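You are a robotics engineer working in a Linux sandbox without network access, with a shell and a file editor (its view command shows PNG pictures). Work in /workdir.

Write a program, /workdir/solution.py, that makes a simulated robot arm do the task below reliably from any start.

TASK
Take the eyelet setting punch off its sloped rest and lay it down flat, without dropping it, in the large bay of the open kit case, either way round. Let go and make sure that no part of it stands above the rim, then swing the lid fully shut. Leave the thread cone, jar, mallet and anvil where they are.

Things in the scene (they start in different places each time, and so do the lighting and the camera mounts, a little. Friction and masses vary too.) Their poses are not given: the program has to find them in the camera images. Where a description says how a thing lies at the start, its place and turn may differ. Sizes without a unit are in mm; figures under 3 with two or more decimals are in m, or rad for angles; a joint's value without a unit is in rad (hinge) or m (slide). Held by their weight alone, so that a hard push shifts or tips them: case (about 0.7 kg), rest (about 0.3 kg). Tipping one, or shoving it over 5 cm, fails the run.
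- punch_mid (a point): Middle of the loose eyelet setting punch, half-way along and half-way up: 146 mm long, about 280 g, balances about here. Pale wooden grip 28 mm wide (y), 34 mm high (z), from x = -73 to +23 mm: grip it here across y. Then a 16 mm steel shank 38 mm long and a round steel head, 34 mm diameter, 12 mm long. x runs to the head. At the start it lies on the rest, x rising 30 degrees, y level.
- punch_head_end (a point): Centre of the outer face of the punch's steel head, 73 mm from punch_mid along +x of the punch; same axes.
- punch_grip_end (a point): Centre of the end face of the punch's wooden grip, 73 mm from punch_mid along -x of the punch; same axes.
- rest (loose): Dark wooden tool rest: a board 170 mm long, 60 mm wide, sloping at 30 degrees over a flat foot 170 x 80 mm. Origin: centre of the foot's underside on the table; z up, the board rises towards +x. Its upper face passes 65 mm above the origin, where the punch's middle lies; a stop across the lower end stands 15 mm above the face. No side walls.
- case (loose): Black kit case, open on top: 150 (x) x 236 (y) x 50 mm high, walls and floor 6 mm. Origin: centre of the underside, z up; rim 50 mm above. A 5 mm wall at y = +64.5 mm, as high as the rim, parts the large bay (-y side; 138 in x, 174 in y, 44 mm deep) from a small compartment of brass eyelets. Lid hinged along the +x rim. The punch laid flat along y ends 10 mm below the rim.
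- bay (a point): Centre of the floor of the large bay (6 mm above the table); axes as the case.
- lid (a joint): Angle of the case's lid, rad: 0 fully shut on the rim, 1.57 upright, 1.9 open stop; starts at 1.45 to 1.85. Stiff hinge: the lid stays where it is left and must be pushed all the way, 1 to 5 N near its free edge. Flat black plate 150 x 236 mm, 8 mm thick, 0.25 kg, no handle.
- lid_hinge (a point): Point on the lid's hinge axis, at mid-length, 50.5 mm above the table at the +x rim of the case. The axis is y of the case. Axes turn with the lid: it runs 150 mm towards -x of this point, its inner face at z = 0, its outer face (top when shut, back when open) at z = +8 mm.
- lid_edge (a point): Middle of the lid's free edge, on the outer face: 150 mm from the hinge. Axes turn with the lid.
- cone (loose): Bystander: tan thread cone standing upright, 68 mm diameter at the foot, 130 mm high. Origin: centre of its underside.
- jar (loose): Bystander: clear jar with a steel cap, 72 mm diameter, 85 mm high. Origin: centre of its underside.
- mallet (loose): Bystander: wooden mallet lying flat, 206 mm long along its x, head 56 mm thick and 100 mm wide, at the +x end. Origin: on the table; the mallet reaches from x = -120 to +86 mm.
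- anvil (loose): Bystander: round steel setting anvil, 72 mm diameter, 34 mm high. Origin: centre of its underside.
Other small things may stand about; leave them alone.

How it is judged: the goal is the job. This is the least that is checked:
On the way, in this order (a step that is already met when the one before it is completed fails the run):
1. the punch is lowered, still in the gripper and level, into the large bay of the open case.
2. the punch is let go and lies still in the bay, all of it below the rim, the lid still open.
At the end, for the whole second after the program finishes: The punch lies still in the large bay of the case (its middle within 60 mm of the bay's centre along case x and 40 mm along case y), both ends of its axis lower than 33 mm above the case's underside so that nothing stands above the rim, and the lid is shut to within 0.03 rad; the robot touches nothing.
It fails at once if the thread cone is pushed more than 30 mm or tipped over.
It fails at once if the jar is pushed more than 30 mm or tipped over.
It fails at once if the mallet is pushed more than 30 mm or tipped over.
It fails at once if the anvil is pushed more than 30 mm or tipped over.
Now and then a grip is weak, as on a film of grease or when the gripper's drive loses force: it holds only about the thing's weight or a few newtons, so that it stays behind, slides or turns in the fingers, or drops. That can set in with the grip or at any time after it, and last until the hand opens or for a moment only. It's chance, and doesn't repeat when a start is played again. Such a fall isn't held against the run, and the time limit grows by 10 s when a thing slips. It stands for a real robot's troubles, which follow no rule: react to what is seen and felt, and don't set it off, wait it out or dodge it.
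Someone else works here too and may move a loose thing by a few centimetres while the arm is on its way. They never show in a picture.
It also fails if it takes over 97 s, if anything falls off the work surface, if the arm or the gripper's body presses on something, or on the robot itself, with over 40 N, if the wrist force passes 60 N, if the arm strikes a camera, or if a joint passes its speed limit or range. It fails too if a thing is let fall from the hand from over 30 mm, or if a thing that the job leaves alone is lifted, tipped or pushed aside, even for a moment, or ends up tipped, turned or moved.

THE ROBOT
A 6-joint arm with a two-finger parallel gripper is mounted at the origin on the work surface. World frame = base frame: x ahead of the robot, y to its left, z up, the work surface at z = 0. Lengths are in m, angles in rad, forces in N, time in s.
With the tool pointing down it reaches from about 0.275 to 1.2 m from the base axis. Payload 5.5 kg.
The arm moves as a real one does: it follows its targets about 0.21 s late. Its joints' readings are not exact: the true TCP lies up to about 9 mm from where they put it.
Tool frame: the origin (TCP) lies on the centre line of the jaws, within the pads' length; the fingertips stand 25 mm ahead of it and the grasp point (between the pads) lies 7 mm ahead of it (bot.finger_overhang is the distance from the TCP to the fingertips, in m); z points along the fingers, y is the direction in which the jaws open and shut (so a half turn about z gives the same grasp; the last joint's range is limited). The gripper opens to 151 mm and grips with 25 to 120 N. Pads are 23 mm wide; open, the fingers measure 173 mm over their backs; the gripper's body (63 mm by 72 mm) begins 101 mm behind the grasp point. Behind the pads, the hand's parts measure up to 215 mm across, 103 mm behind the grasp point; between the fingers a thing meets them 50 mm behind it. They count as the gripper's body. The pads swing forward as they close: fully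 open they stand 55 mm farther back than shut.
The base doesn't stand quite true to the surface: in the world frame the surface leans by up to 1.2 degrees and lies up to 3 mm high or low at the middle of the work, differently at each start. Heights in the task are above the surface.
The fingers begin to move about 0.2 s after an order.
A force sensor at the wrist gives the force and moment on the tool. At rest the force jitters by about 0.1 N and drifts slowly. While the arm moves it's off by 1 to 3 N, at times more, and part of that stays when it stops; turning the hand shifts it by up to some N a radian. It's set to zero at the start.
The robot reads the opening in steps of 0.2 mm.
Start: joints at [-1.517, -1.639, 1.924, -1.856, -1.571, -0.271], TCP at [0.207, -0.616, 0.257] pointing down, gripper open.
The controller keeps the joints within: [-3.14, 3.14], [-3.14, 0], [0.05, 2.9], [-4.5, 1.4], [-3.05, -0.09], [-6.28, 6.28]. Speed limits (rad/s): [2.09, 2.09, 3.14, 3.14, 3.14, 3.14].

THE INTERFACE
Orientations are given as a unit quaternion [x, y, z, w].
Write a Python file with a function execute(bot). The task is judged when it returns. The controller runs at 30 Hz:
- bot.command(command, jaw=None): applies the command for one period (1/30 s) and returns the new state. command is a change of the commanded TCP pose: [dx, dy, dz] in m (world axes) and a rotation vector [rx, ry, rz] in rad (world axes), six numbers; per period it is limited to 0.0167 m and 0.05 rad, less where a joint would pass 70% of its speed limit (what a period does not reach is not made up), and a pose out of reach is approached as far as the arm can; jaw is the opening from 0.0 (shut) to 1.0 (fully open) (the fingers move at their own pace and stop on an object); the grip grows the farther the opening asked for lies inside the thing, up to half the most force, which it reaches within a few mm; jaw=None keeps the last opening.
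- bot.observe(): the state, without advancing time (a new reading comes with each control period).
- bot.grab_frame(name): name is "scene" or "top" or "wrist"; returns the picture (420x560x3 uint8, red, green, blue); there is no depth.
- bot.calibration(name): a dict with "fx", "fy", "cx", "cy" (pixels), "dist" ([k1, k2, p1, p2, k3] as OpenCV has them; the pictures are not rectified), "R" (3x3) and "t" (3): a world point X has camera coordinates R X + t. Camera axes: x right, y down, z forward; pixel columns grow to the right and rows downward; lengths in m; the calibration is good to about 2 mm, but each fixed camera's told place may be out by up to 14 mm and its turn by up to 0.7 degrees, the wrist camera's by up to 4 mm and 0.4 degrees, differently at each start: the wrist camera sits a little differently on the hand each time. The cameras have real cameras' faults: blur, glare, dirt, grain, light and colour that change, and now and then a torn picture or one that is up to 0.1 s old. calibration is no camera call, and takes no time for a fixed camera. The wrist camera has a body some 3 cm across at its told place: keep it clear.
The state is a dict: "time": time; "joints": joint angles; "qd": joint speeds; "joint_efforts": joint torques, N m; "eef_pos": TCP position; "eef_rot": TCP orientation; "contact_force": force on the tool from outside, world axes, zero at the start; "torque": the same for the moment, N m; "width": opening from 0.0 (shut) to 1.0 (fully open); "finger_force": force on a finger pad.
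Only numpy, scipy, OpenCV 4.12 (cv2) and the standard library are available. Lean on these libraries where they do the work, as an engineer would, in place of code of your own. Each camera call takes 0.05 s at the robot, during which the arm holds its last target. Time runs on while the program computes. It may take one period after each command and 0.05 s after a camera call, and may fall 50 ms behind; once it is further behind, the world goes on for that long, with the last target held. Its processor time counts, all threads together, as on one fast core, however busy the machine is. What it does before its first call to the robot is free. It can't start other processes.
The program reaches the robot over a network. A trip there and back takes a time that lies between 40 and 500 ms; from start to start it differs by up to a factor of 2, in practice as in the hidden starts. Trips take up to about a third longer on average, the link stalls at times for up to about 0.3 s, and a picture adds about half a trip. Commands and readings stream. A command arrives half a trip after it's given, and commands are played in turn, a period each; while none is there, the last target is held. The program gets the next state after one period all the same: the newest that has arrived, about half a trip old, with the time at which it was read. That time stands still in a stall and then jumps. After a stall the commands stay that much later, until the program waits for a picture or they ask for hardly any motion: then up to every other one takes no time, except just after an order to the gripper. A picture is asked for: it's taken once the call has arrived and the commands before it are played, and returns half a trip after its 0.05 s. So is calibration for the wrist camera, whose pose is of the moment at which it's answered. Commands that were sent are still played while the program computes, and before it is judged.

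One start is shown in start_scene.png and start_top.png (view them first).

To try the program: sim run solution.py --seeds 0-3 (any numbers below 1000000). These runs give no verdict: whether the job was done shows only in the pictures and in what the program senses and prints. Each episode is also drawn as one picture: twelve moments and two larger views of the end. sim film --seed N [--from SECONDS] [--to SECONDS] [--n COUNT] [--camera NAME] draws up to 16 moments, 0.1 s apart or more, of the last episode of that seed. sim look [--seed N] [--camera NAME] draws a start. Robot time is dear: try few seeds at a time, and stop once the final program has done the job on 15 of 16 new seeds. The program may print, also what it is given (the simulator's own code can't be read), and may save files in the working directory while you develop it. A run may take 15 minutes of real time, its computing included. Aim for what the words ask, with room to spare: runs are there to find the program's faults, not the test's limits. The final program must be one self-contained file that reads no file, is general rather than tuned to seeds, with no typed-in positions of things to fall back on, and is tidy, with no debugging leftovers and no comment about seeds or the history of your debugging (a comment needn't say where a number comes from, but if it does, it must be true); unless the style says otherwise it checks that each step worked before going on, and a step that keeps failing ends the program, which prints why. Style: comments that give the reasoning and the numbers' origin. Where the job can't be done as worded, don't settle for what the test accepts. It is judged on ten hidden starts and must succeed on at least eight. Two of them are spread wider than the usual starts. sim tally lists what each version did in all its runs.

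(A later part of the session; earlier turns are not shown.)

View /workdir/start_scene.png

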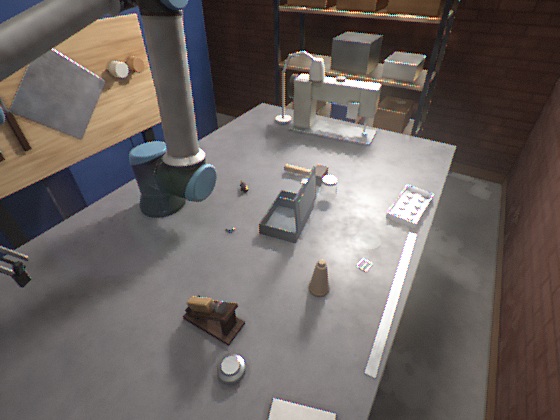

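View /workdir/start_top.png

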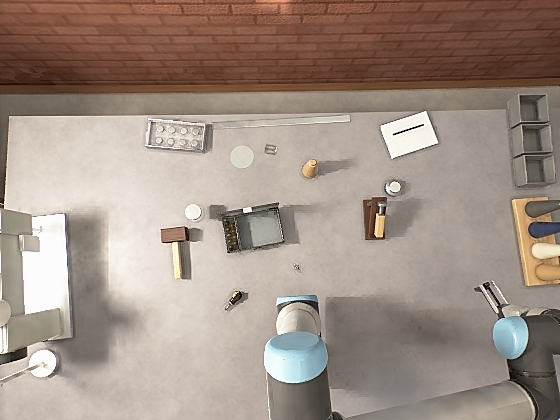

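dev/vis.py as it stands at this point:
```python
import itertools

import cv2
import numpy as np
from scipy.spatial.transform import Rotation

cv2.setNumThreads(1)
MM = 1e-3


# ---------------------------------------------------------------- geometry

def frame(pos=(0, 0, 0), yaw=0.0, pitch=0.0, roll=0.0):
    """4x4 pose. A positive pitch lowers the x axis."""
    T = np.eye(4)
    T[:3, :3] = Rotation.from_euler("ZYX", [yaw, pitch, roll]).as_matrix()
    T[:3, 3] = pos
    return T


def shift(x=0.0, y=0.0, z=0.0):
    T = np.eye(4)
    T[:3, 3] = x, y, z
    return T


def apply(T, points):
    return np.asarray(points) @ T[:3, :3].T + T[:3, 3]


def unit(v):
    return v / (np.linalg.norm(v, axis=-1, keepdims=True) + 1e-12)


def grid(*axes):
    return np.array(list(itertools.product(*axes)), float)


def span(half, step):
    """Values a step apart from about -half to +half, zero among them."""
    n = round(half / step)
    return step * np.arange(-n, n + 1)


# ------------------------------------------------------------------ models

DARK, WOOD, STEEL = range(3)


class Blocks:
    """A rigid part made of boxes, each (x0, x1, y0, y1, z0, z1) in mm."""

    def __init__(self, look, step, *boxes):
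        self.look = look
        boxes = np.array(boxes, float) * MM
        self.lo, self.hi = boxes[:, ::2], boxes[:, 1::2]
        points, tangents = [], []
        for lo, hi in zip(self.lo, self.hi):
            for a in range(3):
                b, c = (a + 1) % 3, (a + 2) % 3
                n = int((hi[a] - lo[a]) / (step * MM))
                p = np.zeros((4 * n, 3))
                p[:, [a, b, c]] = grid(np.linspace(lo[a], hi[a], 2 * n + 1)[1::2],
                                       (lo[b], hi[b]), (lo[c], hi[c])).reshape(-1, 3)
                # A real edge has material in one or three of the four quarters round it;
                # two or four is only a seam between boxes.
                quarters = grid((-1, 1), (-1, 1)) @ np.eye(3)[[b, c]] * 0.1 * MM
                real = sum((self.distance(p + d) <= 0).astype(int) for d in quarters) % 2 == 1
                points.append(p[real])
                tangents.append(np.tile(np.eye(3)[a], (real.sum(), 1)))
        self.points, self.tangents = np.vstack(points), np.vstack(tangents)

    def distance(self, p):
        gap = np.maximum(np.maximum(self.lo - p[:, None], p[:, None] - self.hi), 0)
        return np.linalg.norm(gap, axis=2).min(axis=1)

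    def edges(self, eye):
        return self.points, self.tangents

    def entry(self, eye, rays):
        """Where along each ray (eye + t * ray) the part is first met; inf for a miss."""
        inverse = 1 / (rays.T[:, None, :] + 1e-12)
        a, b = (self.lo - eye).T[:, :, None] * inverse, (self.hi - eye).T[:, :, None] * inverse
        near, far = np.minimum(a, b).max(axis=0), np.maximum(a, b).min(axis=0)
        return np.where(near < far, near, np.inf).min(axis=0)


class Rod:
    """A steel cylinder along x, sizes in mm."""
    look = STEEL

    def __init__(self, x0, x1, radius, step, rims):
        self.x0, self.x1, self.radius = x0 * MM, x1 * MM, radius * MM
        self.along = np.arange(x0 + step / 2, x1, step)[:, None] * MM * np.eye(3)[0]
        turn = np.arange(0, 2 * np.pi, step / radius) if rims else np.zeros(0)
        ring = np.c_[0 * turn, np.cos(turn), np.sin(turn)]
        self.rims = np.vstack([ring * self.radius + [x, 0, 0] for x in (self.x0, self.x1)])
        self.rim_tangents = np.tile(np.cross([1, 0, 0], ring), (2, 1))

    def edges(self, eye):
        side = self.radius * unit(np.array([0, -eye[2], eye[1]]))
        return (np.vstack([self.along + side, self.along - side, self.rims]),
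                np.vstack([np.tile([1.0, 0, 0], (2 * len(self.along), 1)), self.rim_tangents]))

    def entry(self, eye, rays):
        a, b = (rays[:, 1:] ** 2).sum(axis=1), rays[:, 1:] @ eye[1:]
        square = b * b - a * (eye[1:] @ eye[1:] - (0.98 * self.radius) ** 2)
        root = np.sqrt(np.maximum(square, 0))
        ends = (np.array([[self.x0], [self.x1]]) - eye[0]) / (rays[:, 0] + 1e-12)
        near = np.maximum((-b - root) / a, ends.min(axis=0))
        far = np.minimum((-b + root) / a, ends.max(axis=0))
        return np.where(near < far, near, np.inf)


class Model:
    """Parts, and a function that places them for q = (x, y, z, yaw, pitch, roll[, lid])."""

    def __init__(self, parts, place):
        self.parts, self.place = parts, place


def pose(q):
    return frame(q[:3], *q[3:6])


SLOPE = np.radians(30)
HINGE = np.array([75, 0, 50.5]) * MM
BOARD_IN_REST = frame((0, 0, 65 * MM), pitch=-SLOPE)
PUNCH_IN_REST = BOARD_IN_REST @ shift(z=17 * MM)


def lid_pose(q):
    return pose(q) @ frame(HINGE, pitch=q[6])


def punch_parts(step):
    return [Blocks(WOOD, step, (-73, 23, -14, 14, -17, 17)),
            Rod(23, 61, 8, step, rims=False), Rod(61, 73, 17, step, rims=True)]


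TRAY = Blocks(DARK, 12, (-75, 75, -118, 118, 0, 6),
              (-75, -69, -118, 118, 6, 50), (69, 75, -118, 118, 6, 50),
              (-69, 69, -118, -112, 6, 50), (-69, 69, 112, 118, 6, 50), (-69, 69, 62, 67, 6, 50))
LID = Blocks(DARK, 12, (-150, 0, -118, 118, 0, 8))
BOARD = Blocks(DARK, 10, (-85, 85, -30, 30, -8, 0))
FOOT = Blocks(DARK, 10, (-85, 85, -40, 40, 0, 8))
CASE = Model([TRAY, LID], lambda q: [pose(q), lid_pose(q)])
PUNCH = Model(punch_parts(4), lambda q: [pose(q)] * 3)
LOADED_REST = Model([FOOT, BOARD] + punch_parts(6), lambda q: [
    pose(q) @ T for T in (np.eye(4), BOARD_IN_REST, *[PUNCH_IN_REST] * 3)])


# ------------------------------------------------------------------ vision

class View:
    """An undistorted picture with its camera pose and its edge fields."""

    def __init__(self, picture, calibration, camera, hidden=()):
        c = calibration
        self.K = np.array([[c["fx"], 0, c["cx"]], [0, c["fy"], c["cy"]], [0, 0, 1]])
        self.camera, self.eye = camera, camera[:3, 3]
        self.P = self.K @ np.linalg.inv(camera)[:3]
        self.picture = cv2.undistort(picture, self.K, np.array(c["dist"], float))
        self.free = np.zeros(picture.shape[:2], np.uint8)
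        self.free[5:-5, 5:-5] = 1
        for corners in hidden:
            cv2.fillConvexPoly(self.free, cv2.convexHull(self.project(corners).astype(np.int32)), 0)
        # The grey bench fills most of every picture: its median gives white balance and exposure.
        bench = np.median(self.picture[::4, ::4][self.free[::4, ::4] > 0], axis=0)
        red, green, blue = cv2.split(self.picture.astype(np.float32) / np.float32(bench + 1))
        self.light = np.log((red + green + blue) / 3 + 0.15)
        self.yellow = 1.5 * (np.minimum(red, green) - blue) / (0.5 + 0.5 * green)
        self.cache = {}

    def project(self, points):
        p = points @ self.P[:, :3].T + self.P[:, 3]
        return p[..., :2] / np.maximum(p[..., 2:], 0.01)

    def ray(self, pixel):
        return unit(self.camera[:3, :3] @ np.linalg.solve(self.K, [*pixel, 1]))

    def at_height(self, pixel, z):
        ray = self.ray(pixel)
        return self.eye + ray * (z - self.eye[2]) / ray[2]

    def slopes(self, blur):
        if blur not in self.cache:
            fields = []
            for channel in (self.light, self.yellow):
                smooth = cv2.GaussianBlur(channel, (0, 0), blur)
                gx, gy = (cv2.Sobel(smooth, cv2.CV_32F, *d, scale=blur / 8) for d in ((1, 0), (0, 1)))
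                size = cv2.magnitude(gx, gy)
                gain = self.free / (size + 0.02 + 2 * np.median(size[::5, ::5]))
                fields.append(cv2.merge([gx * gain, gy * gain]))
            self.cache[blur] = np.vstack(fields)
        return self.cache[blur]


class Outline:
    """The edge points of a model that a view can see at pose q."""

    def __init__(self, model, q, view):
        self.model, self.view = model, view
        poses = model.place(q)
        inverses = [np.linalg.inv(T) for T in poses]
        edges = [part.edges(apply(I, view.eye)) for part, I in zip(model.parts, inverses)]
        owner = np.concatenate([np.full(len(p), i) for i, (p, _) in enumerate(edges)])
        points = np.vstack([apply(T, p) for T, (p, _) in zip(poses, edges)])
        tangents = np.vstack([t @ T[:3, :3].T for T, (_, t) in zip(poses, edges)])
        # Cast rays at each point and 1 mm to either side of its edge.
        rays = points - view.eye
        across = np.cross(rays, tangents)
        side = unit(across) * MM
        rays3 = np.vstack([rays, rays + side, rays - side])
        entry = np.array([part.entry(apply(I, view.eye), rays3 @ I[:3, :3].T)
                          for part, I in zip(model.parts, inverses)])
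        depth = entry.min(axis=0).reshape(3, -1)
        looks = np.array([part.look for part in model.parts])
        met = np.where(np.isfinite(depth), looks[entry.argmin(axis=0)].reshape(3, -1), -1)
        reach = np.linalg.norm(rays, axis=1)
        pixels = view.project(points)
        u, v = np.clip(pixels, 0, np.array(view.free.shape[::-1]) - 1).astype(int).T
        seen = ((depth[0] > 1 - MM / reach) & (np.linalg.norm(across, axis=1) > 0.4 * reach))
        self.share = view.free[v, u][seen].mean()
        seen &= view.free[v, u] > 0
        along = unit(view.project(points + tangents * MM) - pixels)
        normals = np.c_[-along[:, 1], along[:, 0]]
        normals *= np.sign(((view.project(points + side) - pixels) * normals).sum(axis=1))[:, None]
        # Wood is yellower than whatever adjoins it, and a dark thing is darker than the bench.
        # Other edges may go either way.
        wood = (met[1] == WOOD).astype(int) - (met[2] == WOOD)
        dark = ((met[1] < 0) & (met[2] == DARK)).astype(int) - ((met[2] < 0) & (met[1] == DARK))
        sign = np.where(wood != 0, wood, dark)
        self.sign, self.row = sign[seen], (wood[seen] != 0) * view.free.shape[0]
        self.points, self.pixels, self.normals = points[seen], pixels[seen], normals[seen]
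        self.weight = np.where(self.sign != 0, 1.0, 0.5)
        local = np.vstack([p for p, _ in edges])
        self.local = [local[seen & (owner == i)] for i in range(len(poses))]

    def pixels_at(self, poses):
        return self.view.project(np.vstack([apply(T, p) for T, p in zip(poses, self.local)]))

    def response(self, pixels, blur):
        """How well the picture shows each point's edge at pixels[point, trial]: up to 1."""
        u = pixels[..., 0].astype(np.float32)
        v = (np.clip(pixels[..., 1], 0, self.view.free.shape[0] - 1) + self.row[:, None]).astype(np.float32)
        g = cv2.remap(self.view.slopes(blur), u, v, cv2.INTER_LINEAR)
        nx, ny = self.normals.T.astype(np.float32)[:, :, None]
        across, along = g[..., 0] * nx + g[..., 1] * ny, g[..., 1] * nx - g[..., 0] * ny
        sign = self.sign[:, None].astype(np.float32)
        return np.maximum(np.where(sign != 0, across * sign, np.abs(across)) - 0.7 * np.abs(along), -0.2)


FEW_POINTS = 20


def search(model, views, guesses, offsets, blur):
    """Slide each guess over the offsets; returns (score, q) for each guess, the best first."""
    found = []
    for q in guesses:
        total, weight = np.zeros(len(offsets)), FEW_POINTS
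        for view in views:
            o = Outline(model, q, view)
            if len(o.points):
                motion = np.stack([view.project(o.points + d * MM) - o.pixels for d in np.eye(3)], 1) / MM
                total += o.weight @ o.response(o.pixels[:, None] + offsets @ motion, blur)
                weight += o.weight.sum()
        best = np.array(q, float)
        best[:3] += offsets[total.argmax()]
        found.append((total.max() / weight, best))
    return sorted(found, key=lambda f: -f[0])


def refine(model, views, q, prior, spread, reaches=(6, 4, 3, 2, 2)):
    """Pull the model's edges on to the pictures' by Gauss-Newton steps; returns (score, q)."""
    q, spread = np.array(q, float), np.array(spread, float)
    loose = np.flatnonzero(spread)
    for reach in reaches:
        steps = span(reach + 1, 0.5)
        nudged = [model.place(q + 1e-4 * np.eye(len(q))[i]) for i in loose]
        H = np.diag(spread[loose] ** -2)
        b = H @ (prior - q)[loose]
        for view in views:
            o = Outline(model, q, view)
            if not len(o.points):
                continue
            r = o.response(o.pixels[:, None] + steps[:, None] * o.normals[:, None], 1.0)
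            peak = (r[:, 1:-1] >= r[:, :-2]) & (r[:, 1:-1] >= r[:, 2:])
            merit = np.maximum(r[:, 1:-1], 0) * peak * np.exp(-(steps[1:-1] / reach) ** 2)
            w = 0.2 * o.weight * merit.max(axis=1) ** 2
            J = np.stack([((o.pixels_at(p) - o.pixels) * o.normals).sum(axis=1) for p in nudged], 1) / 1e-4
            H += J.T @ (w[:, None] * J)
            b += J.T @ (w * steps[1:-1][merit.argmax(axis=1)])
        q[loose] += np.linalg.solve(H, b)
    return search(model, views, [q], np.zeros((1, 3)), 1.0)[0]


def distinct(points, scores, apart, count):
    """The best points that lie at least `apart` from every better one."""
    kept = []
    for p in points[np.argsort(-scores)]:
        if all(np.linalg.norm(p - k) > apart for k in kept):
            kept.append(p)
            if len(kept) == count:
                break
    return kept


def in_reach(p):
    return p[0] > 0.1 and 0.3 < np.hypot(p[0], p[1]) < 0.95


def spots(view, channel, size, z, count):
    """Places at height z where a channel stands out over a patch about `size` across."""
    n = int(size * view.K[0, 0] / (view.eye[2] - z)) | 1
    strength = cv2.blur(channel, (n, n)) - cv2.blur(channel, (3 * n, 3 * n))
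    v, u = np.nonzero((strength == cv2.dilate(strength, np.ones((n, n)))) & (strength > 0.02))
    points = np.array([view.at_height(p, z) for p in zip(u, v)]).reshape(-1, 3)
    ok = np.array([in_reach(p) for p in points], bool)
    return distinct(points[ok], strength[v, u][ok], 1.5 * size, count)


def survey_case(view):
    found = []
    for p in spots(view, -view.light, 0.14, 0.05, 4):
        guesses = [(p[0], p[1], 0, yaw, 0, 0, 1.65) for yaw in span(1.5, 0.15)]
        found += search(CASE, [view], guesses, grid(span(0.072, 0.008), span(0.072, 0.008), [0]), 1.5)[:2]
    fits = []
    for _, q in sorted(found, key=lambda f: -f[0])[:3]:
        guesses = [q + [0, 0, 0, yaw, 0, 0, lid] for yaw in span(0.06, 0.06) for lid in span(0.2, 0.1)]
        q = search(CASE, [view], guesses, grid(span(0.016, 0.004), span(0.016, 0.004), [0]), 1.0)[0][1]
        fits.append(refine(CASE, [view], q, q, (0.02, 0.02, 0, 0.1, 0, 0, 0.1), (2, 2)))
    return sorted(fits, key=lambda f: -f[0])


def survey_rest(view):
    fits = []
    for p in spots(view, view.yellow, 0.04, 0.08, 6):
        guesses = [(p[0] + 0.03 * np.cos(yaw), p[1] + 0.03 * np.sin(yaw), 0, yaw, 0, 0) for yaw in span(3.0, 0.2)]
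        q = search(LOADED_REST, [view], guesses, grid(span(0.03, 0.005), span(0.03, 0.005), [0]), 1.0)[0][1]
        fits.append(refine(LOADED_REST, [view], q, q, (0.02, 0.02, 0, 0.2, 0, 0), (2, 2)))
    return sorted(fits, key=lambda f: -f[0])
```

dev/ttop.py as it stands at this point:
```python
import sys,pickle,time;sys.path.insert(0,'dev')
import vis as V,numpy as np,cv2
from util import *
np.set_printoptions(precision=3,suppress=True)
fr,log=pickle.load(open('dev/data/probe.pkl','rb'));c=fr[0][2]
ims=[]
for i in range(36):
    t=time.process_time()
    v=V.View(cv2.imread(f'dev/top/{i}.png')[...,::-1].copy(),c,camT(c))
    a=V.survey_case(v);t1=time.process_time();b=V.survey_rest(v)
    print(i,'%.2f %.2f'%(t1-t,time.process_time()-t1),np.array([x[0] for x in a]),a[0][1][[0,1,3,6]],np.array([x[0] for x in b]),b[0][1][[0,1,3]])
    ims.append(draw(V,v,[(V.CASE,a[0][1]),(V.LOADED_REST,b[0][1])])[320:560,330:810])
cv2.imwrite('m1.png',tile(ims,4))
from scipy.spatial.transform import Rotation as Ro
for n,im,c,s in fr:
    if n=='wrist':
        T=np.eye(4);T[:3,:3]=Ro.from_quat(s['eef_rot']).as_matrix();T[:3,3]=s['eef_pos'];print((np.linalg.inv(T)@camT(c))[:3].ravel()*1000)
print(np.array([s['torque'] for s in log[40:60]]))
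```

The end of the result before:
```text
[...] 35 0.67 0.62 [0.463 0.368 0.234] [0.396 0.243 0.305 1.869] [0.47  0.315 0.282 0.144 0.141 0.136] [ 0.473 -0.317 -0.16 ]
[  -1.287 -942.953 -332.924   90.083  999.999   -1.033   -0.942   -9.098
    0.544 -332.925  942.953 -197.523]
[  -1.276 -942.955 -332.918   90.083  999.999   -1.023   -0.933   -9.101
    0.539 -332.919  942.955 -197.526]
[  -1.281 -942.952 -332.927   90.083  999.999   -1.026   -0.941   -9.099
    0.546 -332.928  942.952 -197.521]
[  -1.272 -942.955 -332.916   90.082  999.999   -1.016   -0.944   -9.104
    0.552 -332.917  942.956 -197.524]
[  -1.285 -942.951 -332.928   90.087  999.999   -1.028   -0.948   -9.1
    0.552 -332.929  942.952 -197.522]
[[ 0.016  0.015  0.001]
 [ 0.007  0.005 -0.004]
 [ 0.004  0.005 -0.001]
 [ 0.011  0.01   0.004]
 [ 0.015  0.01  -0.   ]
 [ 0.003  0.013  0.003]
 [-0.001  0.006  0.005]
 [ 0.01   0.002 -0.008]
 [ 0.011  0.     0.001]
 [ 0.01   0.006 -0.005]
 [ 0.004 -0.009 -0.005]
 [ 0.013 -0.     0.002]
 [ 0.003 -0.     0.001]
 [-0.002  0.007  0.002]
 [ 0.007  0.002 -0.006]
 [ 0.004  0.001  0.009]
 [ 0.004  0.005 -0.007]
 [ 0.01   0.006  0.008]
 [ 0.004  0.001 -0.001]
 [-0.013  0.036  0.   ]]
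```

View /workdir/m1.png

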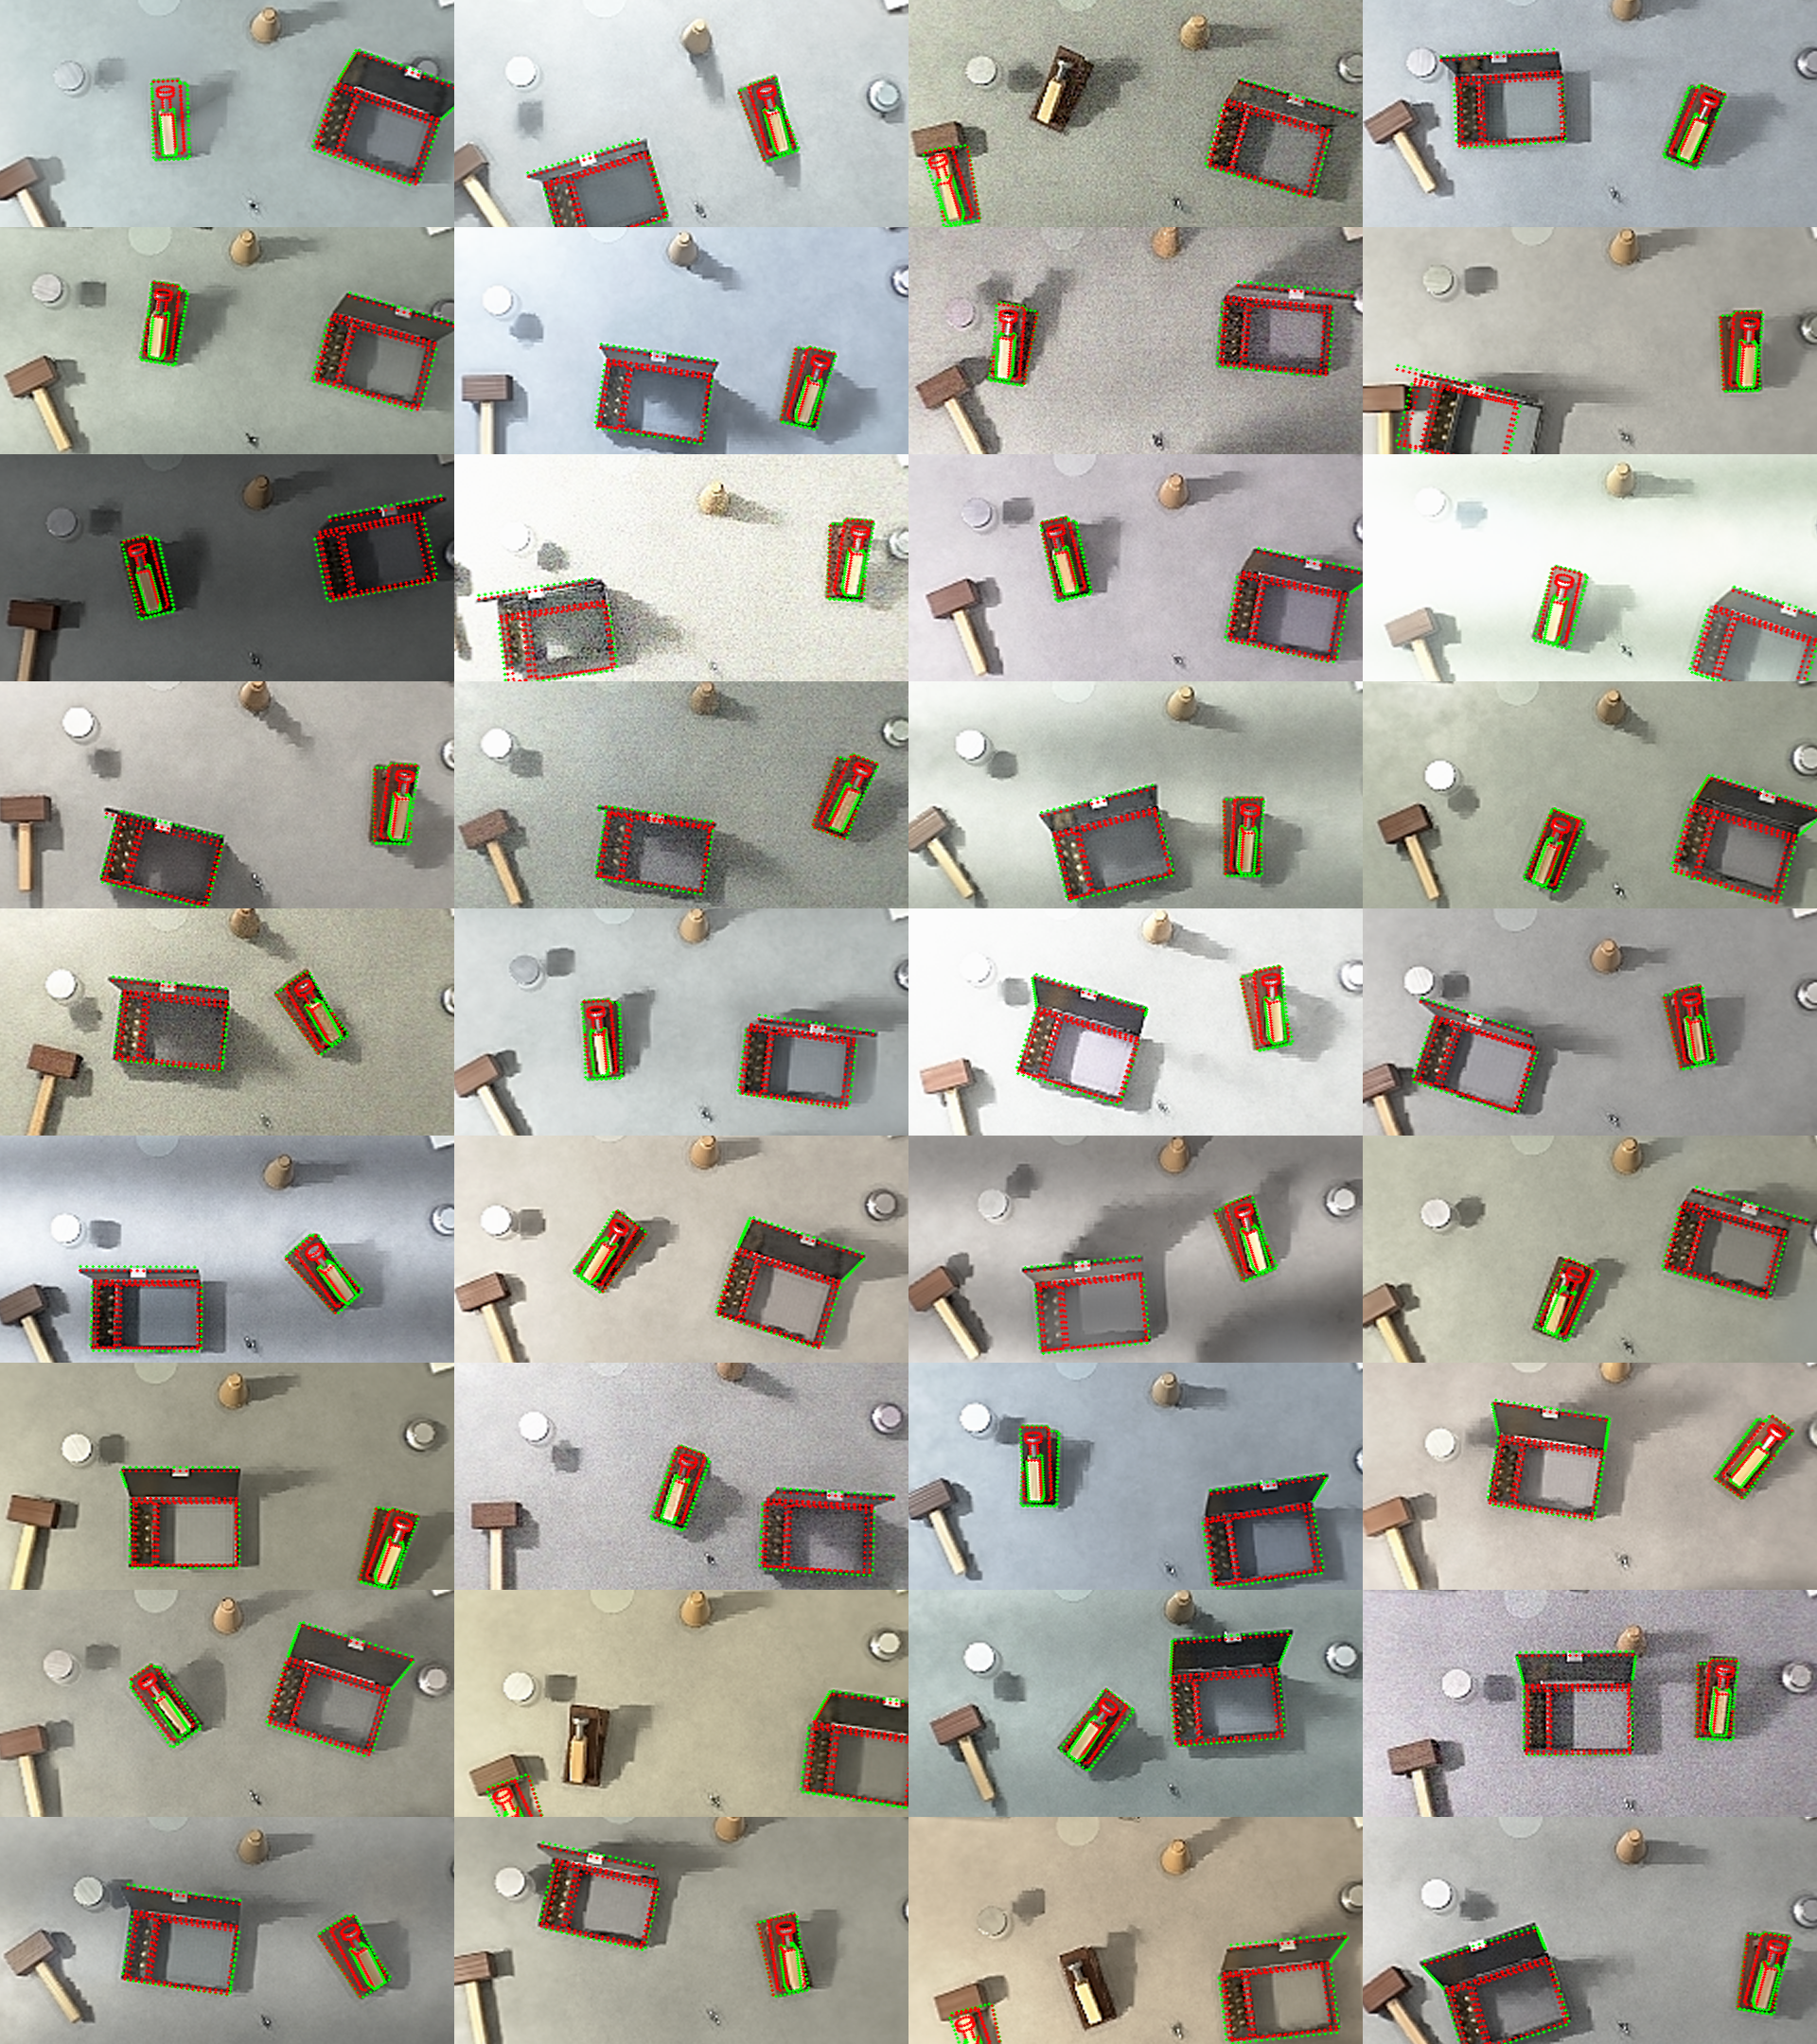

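```bash
cd /workdir; cat > dev/kin.py <<'E'
import sys,pickle;sys.path.insert(0,'dev')
import numpy as np
from scipy.optimize import least_squares
from scipy.spatial.transform import Rotation as Ro
import vis as V
np.set_printoptions(precision=3,suppress=True)
def fk(q,p,all=False):
    d=[p[0],0,0,p[3],p[4],p[5]];a=[0,-p[1],-p[2],0,0,0];al=[np.pi/2,0,0,np.pi/2,-np.pi/2,0]
    T=V.frame(yaw=np.pi);L=[]
    for i in range(6):
        T=T@V.frame((0,0,d[i]),yaw=q[i])@V.frame((a[i],0,0),roll=al[i]);L.append(T[:3,3])
    T=T@V.frame(yaw=p[6])
    return (T,np.array(L)) if all else T
fr,log=pickle.load(open('dev/data/probe.pkl','rb'))
def res(p): return np.concatenate([np.r_[fk(s['joints'],p)[:3,3]-s['eef_pos'],(Ro.from_matrix(fk(s['joints'],p)[:3,:3])*Ro.from_quat(s['eef_rot']).inv()).as_rotvec()] for s in log[::10]]+[[p[0]-.1807]])
r=least_squares(res,[.1807,.6127,.57155,.174,.12,.43,1.5]);p=r.x;print(p,abs(r.fun).max())
def ik(T,q0=[-.3,-1.8,2.2,-1.9,-1.57,2.8]):
    f=lambda q:np.r_[fk(q,p)[:3,3]-T[:3,3],Ro.from_matrix(fk(q,p)[:3,:3]@T[:3,:3].T).as_rotvec()]
    r=least_squares(f,q0);return r.x,abs(r.fun).max()
for x,y,yaw in[(.55,.2,0),(.456,.114,-.43),(.45,.1,.2),(.42,.1,.2),(.42,-.1,-.2),(.42,.1,.8)]:
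  for tilt in(30,15):
    T=V.frame((x,y,.08),yaw,-np.radians(tilt))@V.frame(yaw=np.pi,roll=np.pi)@V.shift(z=-.06)
    q,e=ik(T);L=fk(q,p,1)[1];print(x,y,yaw,tilt,q,round(e,4),'wrist r',np.hypot(*L[4,:2]).round(3),L[2])
for x in(.275,.33):
  for z in (.03,.3):
    q,e=ik(V.frame((x,0,z),np.pi,0,np.pi));print(x,q,e,fk(q,p,1)[1][2])
E
python3 dev/kin.py
```

```text
[ 0.181  0.613  0.571  0.174  0.12   0.374 -1.571] 1.6076266795561622e-07
0.55 0.2 0 30 [ 0.076 -1.896  2.59  -2.787 -1.609  3.208] 0.0 wrist r 0.388 [0.242 0.019 0.396]
0.55 0.2 0 15 [ 0.059 -1.816  2.383 -2.399 -1.586  3.198] 0.0 wrist r 0.481 [0.332 0.02  0.469]
0.456 0.114 -0.43 30 [ 0.113 -2.099  2.667 -2.598 -1.832  3.624] 0.0 wrist r 0.33 [0.171 0.02  0.403]
0.456 0.114 -0.43 15 [-0.037 -2.045  2.508 -2.277 -1.67   3.522] 0.0 wrist r 0.389 [ 0.231 -0.009  0.471]
0.45 0.1 0.2 30 [-0.559 -2.512  2.745 -2.2   -1.219  2.454] 0.0 wrist r 0.244 [ 0.051 -0.032  0.41 ]
0.45 0.1 0.2 15 [-0.298 -2.165  2.554 -2.191 -1.447  2.658] 0.0 wrist r 0.349 [ 0.177 -0.054  0.472]
0.42 0.1 0.2 30 [-0.677 -2.712  2.749 -1.962 -1.176  2.336] 0.0 wrist r 0.215 [ 0.01  -0.008  0.415]
0.42 0.1 0.2 15 [-0.331 -2.262  2.583 -2.119 -1.439  2.626] 0.0 wrist r 0.319 [ 0.143 -0.049  0.473]
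0.42 -0.1 -0.2 30 [-1.212 -2.722  2.738 -1.884 -1.133  2.196] 0.0 wrist r 0.215 [ 0.004 -0.01   0.421]
0.42 -0.1 -0.2 15 [-0.822 -2.265  2.581 -2.102 -1.419  2.536] 0.0 wrist r 0.319 [ 0.103 -0.11   0.474]
0.42 0.1 0.8 30 [-0.892 -2.438  2.637 -1.7   -1.051  1.431] 0.0 wrist r 0.274 [ 0.058 -0.072  0.465]
0.42 0.1 0.8 15 [-0.477 -2.211  2.535 -1.972 -1.32   1.874] 0.0 wrist r 0.342 [ 0.155 -0.08   0.49 ]
0.275 [-0.685 -2.374  2.735 -1.932 -1.571  2.457] 1.6181500583911657e-14 [ 0.072 -0.059  0.404]
0.275 [-0.685 -2.443  2.268 -1.396 -1.571  2.457] 4.6074255521944e-15 [ 0.072 -0.059  0.674]
0.33 [-0.555 -2.139  2.678 -2.11  -1.571  2.586] 2.9127344980395264e-10 [ 0.136 -0.085  0.404]
0.33 [-0.555 -2.302  2.236 -1.505 -1.571  2.586] 1.388081539148416e-09 [ 0.136 -0.085  0.674]
```

```bash
cd /workdir; python3 - <<'E'
s=open('dev/vis.py').read()
s=s.replace('''        fits.append(refine(LOADED_REST, [view], q, q, (0.02, 0.02, 0, 0.2, 0, 0), (2, 2)))
''','''        score, q = refine(LOADED_REST, [view], q, q, (0.02, 0.02, 0, 0.2, 0, 0), (2, 2))
        # The mallet's handle is as pale as the grip, but has no dark board on either side of it.
        board = pose(q) @ BOARD_IN_REST
        near, far = (view.sample(view.light, apply(board, grid(span(0.05, 0.01), (-y, y), [0])))
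                     for y in (0.025, 0.065))
        fits.append((score + 0.5 * np.clip(np.median(far) - np.median(near), 0, 0.4), q))
''')
s=s.replace('''    def slopes(self''','''    def sample(self, channel, points):
        u, v = np.clip(np.round(self.project(points)), 0, np.array(channel.shape[::-1]) - 1).astype(int).T
        return channel[v, u]

    def slopes(self''')
open('dev/vis.py','w').write(s)
E
cat > dev/arm.py <<'E'


# ------------------------------------------------------------------ motion

PERIOD = 1 / 30
FULL_OPENING = 0.151


def down(pos, yaw):
    """Tool pointing down, its x axis (the camera's side) towards yaw."""
    return frame(pos, yaw, roll=np.pi)


def split_turn(T):
    """A tool orientation as (heading, tilt): heading about world z, then the least tilt from it."""
    x, y, _, _ = Rotation.from_matrix(T[:3, :3]).as_quat()
    # The last joint stands at about base angle - heading: this window keeps it inside its range.
    heading = (2 * np.arctan2(y, x) + 5.0) % (2 * np.pi) - 5.0
    return heading, Rotation.from_matrix(T[:3, :3] @ down((0, 0, 0), heading)[:3, :3].T).as_rotvec()


def hand_boxes(opening):
    """Corners of the boxes that hold each finger and the linkage, in the tool frame."""
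    half = opening / 2
    return [grid((-0.016, 0.016), (s * (half - 0.003), s * (half + 0.018)), (-0.04, 0.028)) for s in (-1, 1)] + [
        grid((-0.02, 0.026), (-half - 0.04, half + 0.04), (-0.12, -0.033))]


class Arm:
    def __init__(self, bot):
        self.bot = bot
        self.state = bot.observe()
        self.target = self.pose()
        self.jaw = None
        self.forces = deque([self.state["contact_force"]], maxlen=8)
        self.calibration = {name: bot.calibration(name) for name in ("top", "wrist")}
        self.mount = np.linalg.inv(self.target) @ self.camera_pose("wrist")

    def camera_pose(self, name):
        T = np.eye(4)
        T[:3, :3], T[:3, 3] = self.calibration[name]["R"], self.calibration[name]["t"]
        return np.linalg.inv(T)

    def pose(self):
        T = shift(*self.state["eef_pos"])
        T[:3, :3] = Rotation.from_quat(self.state["eef_rot"]).as_matrix()
        return T

    def opening(self):
        return self.state["width"] * FULL_OPENING

    def force(self, readings=8):
        return np.mean(list(self.forces)[-readings:], axis=0)

    def step(self, T=None):
        T = self.target if T is None else T
        turn = Rotation.from_matrix(T[:3, :3] @ self.target[:3, :3].T).as_rotvec()
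        self.state = self.bot.command(np.r_[T[:3, 3] - self.target[:3, 3], turn], self.jaw)
        self.target = T
        self.forces.append(self.state["contact_force"])

    def wait(self, seconds):
        for _ in range(round(seconds / PERIOD)):
            self.step()

    def settle(self):
        """Wait until the arm has caught up with its target."""
        for _ in range(60):
            self.step()
            if (np.linalg.norm(self.state["eef_pos"] - self.target[:3, 3]) < MM
                    and np.abs(self.state["qd"]).max() < 0.012):
                return
        # It stopped elsewhere, so the controller has cut some commands short.
        self.target = self.pose()

    def move(self, *poses, speed=0.35, stop=None):
        """Go through the poses with rounded corners; returns False if stop() ended the move."""
        knots = np.array([np.r_[T[:3, 3], *split_turn(T)] for T in (self.target, *poses)])
        d = np.diff(knots, axis=0)
        # 1.1 rad/s keeps every joint under the 70% of its limit where commands are cut.
        times = np.r_[0, np.cumsum(np.maximum(np.linalg.norm(d[:, :3], axis=1) / speed,
                                              (np.abs(d[:, 3]) + np.linalg.norm(d[:, 4:], axis=1) / 2) / 1.1) + 1e-6)]
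        # A moving average over up to 0.4 s ramps the speed and rounds the corners.
        window = int(np.clip(speed / 0.03, 1, 12))
        clock = np.arange(-window + 2, times[-1] / PERIOD + window) * PERIOD
        path = np.array([np.convolve(np.interp(clock, times, k), np.ones(window) / window, "valid")
                         for k in knots.T]).T
        for p in path:
            T = down(p[:3], p[3])
            T[:3, :3] = Rotation.from_rotvec(p[4:]).as_matrix() @ T[:3, :3]
            self.step(T)
            if stop and stop():
                return False
        return True

    def look(self, name="wrist"):
        if name != "wrist":
            return View(self.bot.grab_frame(name), self.calibration[name], self.camera_pose(name))
        self.settle()
        picture = self.bot.grab_frame(name)
        self.state = self.bot.observe()
        T = self.pose()
        return View(picture, self.calibration[name], T @ self.mount, [apply(T, b) for b in hand_boxes(self.opening())])
E
cat > dev/rec.py <<'E'


import pickle, time as _t
_execute = execute
def execute(bot):
    np.set_printoptions(precision=3, suppress=True, linewidth=200)
    rec = dict(views=[], log=[], fits=[])
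    vi = View.__init__
    def init(self, *a):
        self.idx = len(rec['views'])
        rec['views'].append((bot.observe()['time'], a)); vi(self, *a)
    View.__init__ = init
    global refine
    rf = refine
    def refine(model, views, *a, **k):
        r = rf(model, views, *a, **k)
        rec['fits'].append(([n for n in ('CASE','PUNCH','LOADED_REST') if globals()[n] is model][0], [v.idx for v in views], r))
        return r
    st = Arm.step
    def step(self, T=None):
        st(self, T); rec['log'].append((self.state, self.target, self.jaw))
    Arm.step = step
    try:
        _execute(bot)
    finally:
        name = '/workdir/dev/data/r%d.pkl' % (int(rec['views'][0][1][0].sum()) % 1000000)
        pickle.dump(rec, open(name, 'wb')); print('REC', name)
E
cat > dev/t1.py <<'E'

def execute(bot):
    arm=Arm(bot)
    top=arm.look('top')
    case=survey_case(top)[0][1];rest=survey_rest(top)[0][1]
    print(case,rest)
    arm.jaw=.06/FULL_OPENING
    C=pose(case)
    arm.move(arm.target@shift(z=-.05),C@down((.07,0,.33),np.pi));arm.look()
    P=pose(rest)
    arm.move(P@down((.04,-.1,.27),np.pi));arm.look()
    arm.move(P@down((.04,0.02,.23),np.pi));arm.look()
    arm.move(P@PUNCH_IN_REST@frame(pitch=.2)@down((0,0,.08),np.pi));arm.look()
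    arm.jaw=.028/FULL_OPENING
    arm.move(arm.target@shift(z=-.05),shift(z=.1)@arm.target,C@down((-.05,-.025,.26),-np.pi/2),C@down((-.05,-.025,.17),-np.pi/2));arm.look()
    arm.move(C@down((-.03,0.03,.13),-np.pi/2));arm.look()
E
(echo "from collections import deque"; cat dev/vis.py dev/arm.py dev/t1.py dev/rec.py) > dev/run1.py; OMP_NUM_THREADS=1 python3 dev/ttop.py | head -36 | cut -c1-150 | awk -F'[' '{print $1,$4,$5}'; for s in 0 9 12; do sim run dev/run1.py --seeds $s; done
```

```text
0 0.53 0.48  0.515 0.472 0.295 0.19  0.154 0.142]  0.551 0.191 0.041]
1 0.64 0.60  0.723 0.504 0.491 0.36  0.142 0.12 ]   0.554 -0.132  0.352]
2 0.59 0.54  0.579 0.574 0.28  0.232 0.157 0.104]  0.405 0.463 0.196]
3 0.71 0.60  0.741 0.524 0.519 0.509 0.223 0.132]   0.538 -0.169 -0.37 ]
4 0.68 0.59  0.666 0.654 0.545 0.473 0.21  0.152]   0.603  0.206 -0.165]
5 0.66 0.57  0.711 0.457 0.447 0.308 0.162 0.102]   0.463 -0.215 -0.219]
6 0.67 0.58  0.451 0.422 0.37  0.346 0.251 0.148]  0.371 0.423 0.441]
7 0.64 0.58  0.629 0.589 0.561 0.423 0.368 0.304]   0.543 -0.273  0.028]
8 0.64 0.59  0.708 0.565 0.218 0.171 0.163 0.112]  0.544 0.24  0.236]
9 0.67 0.60  0.546 0.477 0.289 0.228 0.17  0.123]   0.583 -0.308 -0.055]
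10 0.67 0.59  0.737 0.537 0.488 0.324 0.276 0.155]  0.584 0.22  0.22 ]
11 0.64 0.55  0.582 0.252 0.128 0.105 0.105 0.09 ]   0.479  0.128 -0.245]
12 0.61 0.59  0.597 0.554 0.504 0.463 0.329 0.189]   0.546 -0.307 -0.022]
13 0.66 0.59  0.636 0.436 0.431 0.273 0.15  0.117]   0.563 -0.297 -0.368]
14 0.67 0.57  0.665 0.473 0.375 0.35  0.213 0.155]   0.474 -0.176  0.005]
15 0.67 0.60  0.665 0.34  0.322 0.221 0.129 0.119]   0.445  0.141 -0.381]
16 0.67 0.60  0.622 0.503 0.473 0.442 0.171 0.138]   0.587 -0.127  0.613]
17 0.66 0.58  0.669 0.521 0.267 0.185 0.158 0.134]  0.525 0.24  0.046]
18 0.66 0.56  0.625 0.472 0.414 0.358 0.114 0.113]   0.597 -0.231  0.211]
19 0.62 0.57  0.706 0.525 0.474 0.194 0.151 0.14 ]   0.555 -0.161  0.227]
20 0.63 0.55  0.663 0.51  0.476 0.337 0.199 0.123]   0.513 -0.153  0.732]
21 0.64 0.57  0.652 0.497 0.46  0.303 0.174 0.171]   0.561  0.224 -0.631]
22 0.63 0.57  0.562 0.546 0.518 0.345 0.311 0.249]   0.591 -0.183  0.4  ]
23 0.64 0.58  0.577 0.498 0.449 0.384 0.191 0.138]   0.456  0.114 -0.431]
24 0.63 0.58  0.653 0.57  0.515 0.223 0.191 0.151]   0.409 -0.288 -0.244]
25 0.65 0.58  0.601 0.454 0.134 0.132 0.131 0.076]   0.54   0.066 -0.351]
26 0.64 0.57  0.77  0.51  0.477 0.199 0.154 0.153]   0.586  0.279 -0.012]
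27 0.65 0.59  0.685 0.542 0.391 0.242 0.168 0.124]   0.611 -0.298 -0.641]
28 0.64 0.58  0.611 0.539 0.453 0.199 0.168 0.136]  0.561 0.202 0.608]
29 0.63 0.57  0.602 0.543 0.435 0.199 0.178 0.17 ]  0.314 0.413 0.343]
30 0.65 0.57  0.633 0.479 0.438 0.363 0.152 0.144]   0.508  0.15  -0.637]
31 0.64 0.56  0.624 0.584 0.383 0.36  0.149 0.121]   0.574 -0.218 -0.026]
32 0.64 0.59  0.641 0.553 0.486 0.254 0.204 0.15 ]   0.511 -0.221  0.583]
33 0.65 0.58  0.559 0.467 0.289 0.246 0.183 0.147]   0.512 -0.164  0.203]
34 0.66 0.59  0.553 0.351 0.279 0.215 0.168 0.127]  0.311 0.402 0.237]
35 0.67 0.59  0.67  0.515 0.482 0.186 0.182 0.144]   0.473 -0.317 -0.16 ]
seed 0: ran (16.47 s, 0.84 s of it while the program computed)
  peaks (forces smoothed over 0.04 s; joint_speed as a share of its limit): {'wrist_N': 2.38, 'joint_speed': 0.53}
  printed:
    [ 0.521 -0.263  0.    -0.352  0.     0.     1.832] [0.551 0.191 0.    0.044 0.    0.   ]
    REC /workdir/dev/data/r287121.pkl
seed 0 drawn, picture: /workdir/pics/film_2_0.png
1 run
seed 9: ran (17.95 s, 0.74 s of it while the program computed)
  peaks (forces smoothed over 0.04 s; joint_speed as a share of its limit): {'wrist_N': 2.25, 'joint_speed': 0.49}; upsets: ['case was moved 22 mm at 14.5 s']
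  printed:
    [0.444 0.352 0.    0.169 0.    0.    1.549] [ 0.609 -0.29   0.    -0.038  0.     0.   ]
    REC /workdir/dev/data/r307019.pkl
seed 9 drawn, picture: /workdir/pics/film_3_9.png
1 run
seed 12: ran (18.65 s, 0.72 s of it while the program computed)
  peaks (forces smoothed over 0.04 s; joint_speed as a share of its limit): {'wrist_N': 2.8, 'joint_speed': 0.57}
  printed:
    [ 0.405  0.224  0.    -0.223  0.     0.     1.49 ] [ 0.532 -0.28   0.    -0.038  0.     0.   ]
    REC /workdir/dev/data/r286932.pkl
seed 12 drawn, picture: /workdir/pics/film_4_12.png
1 run
```

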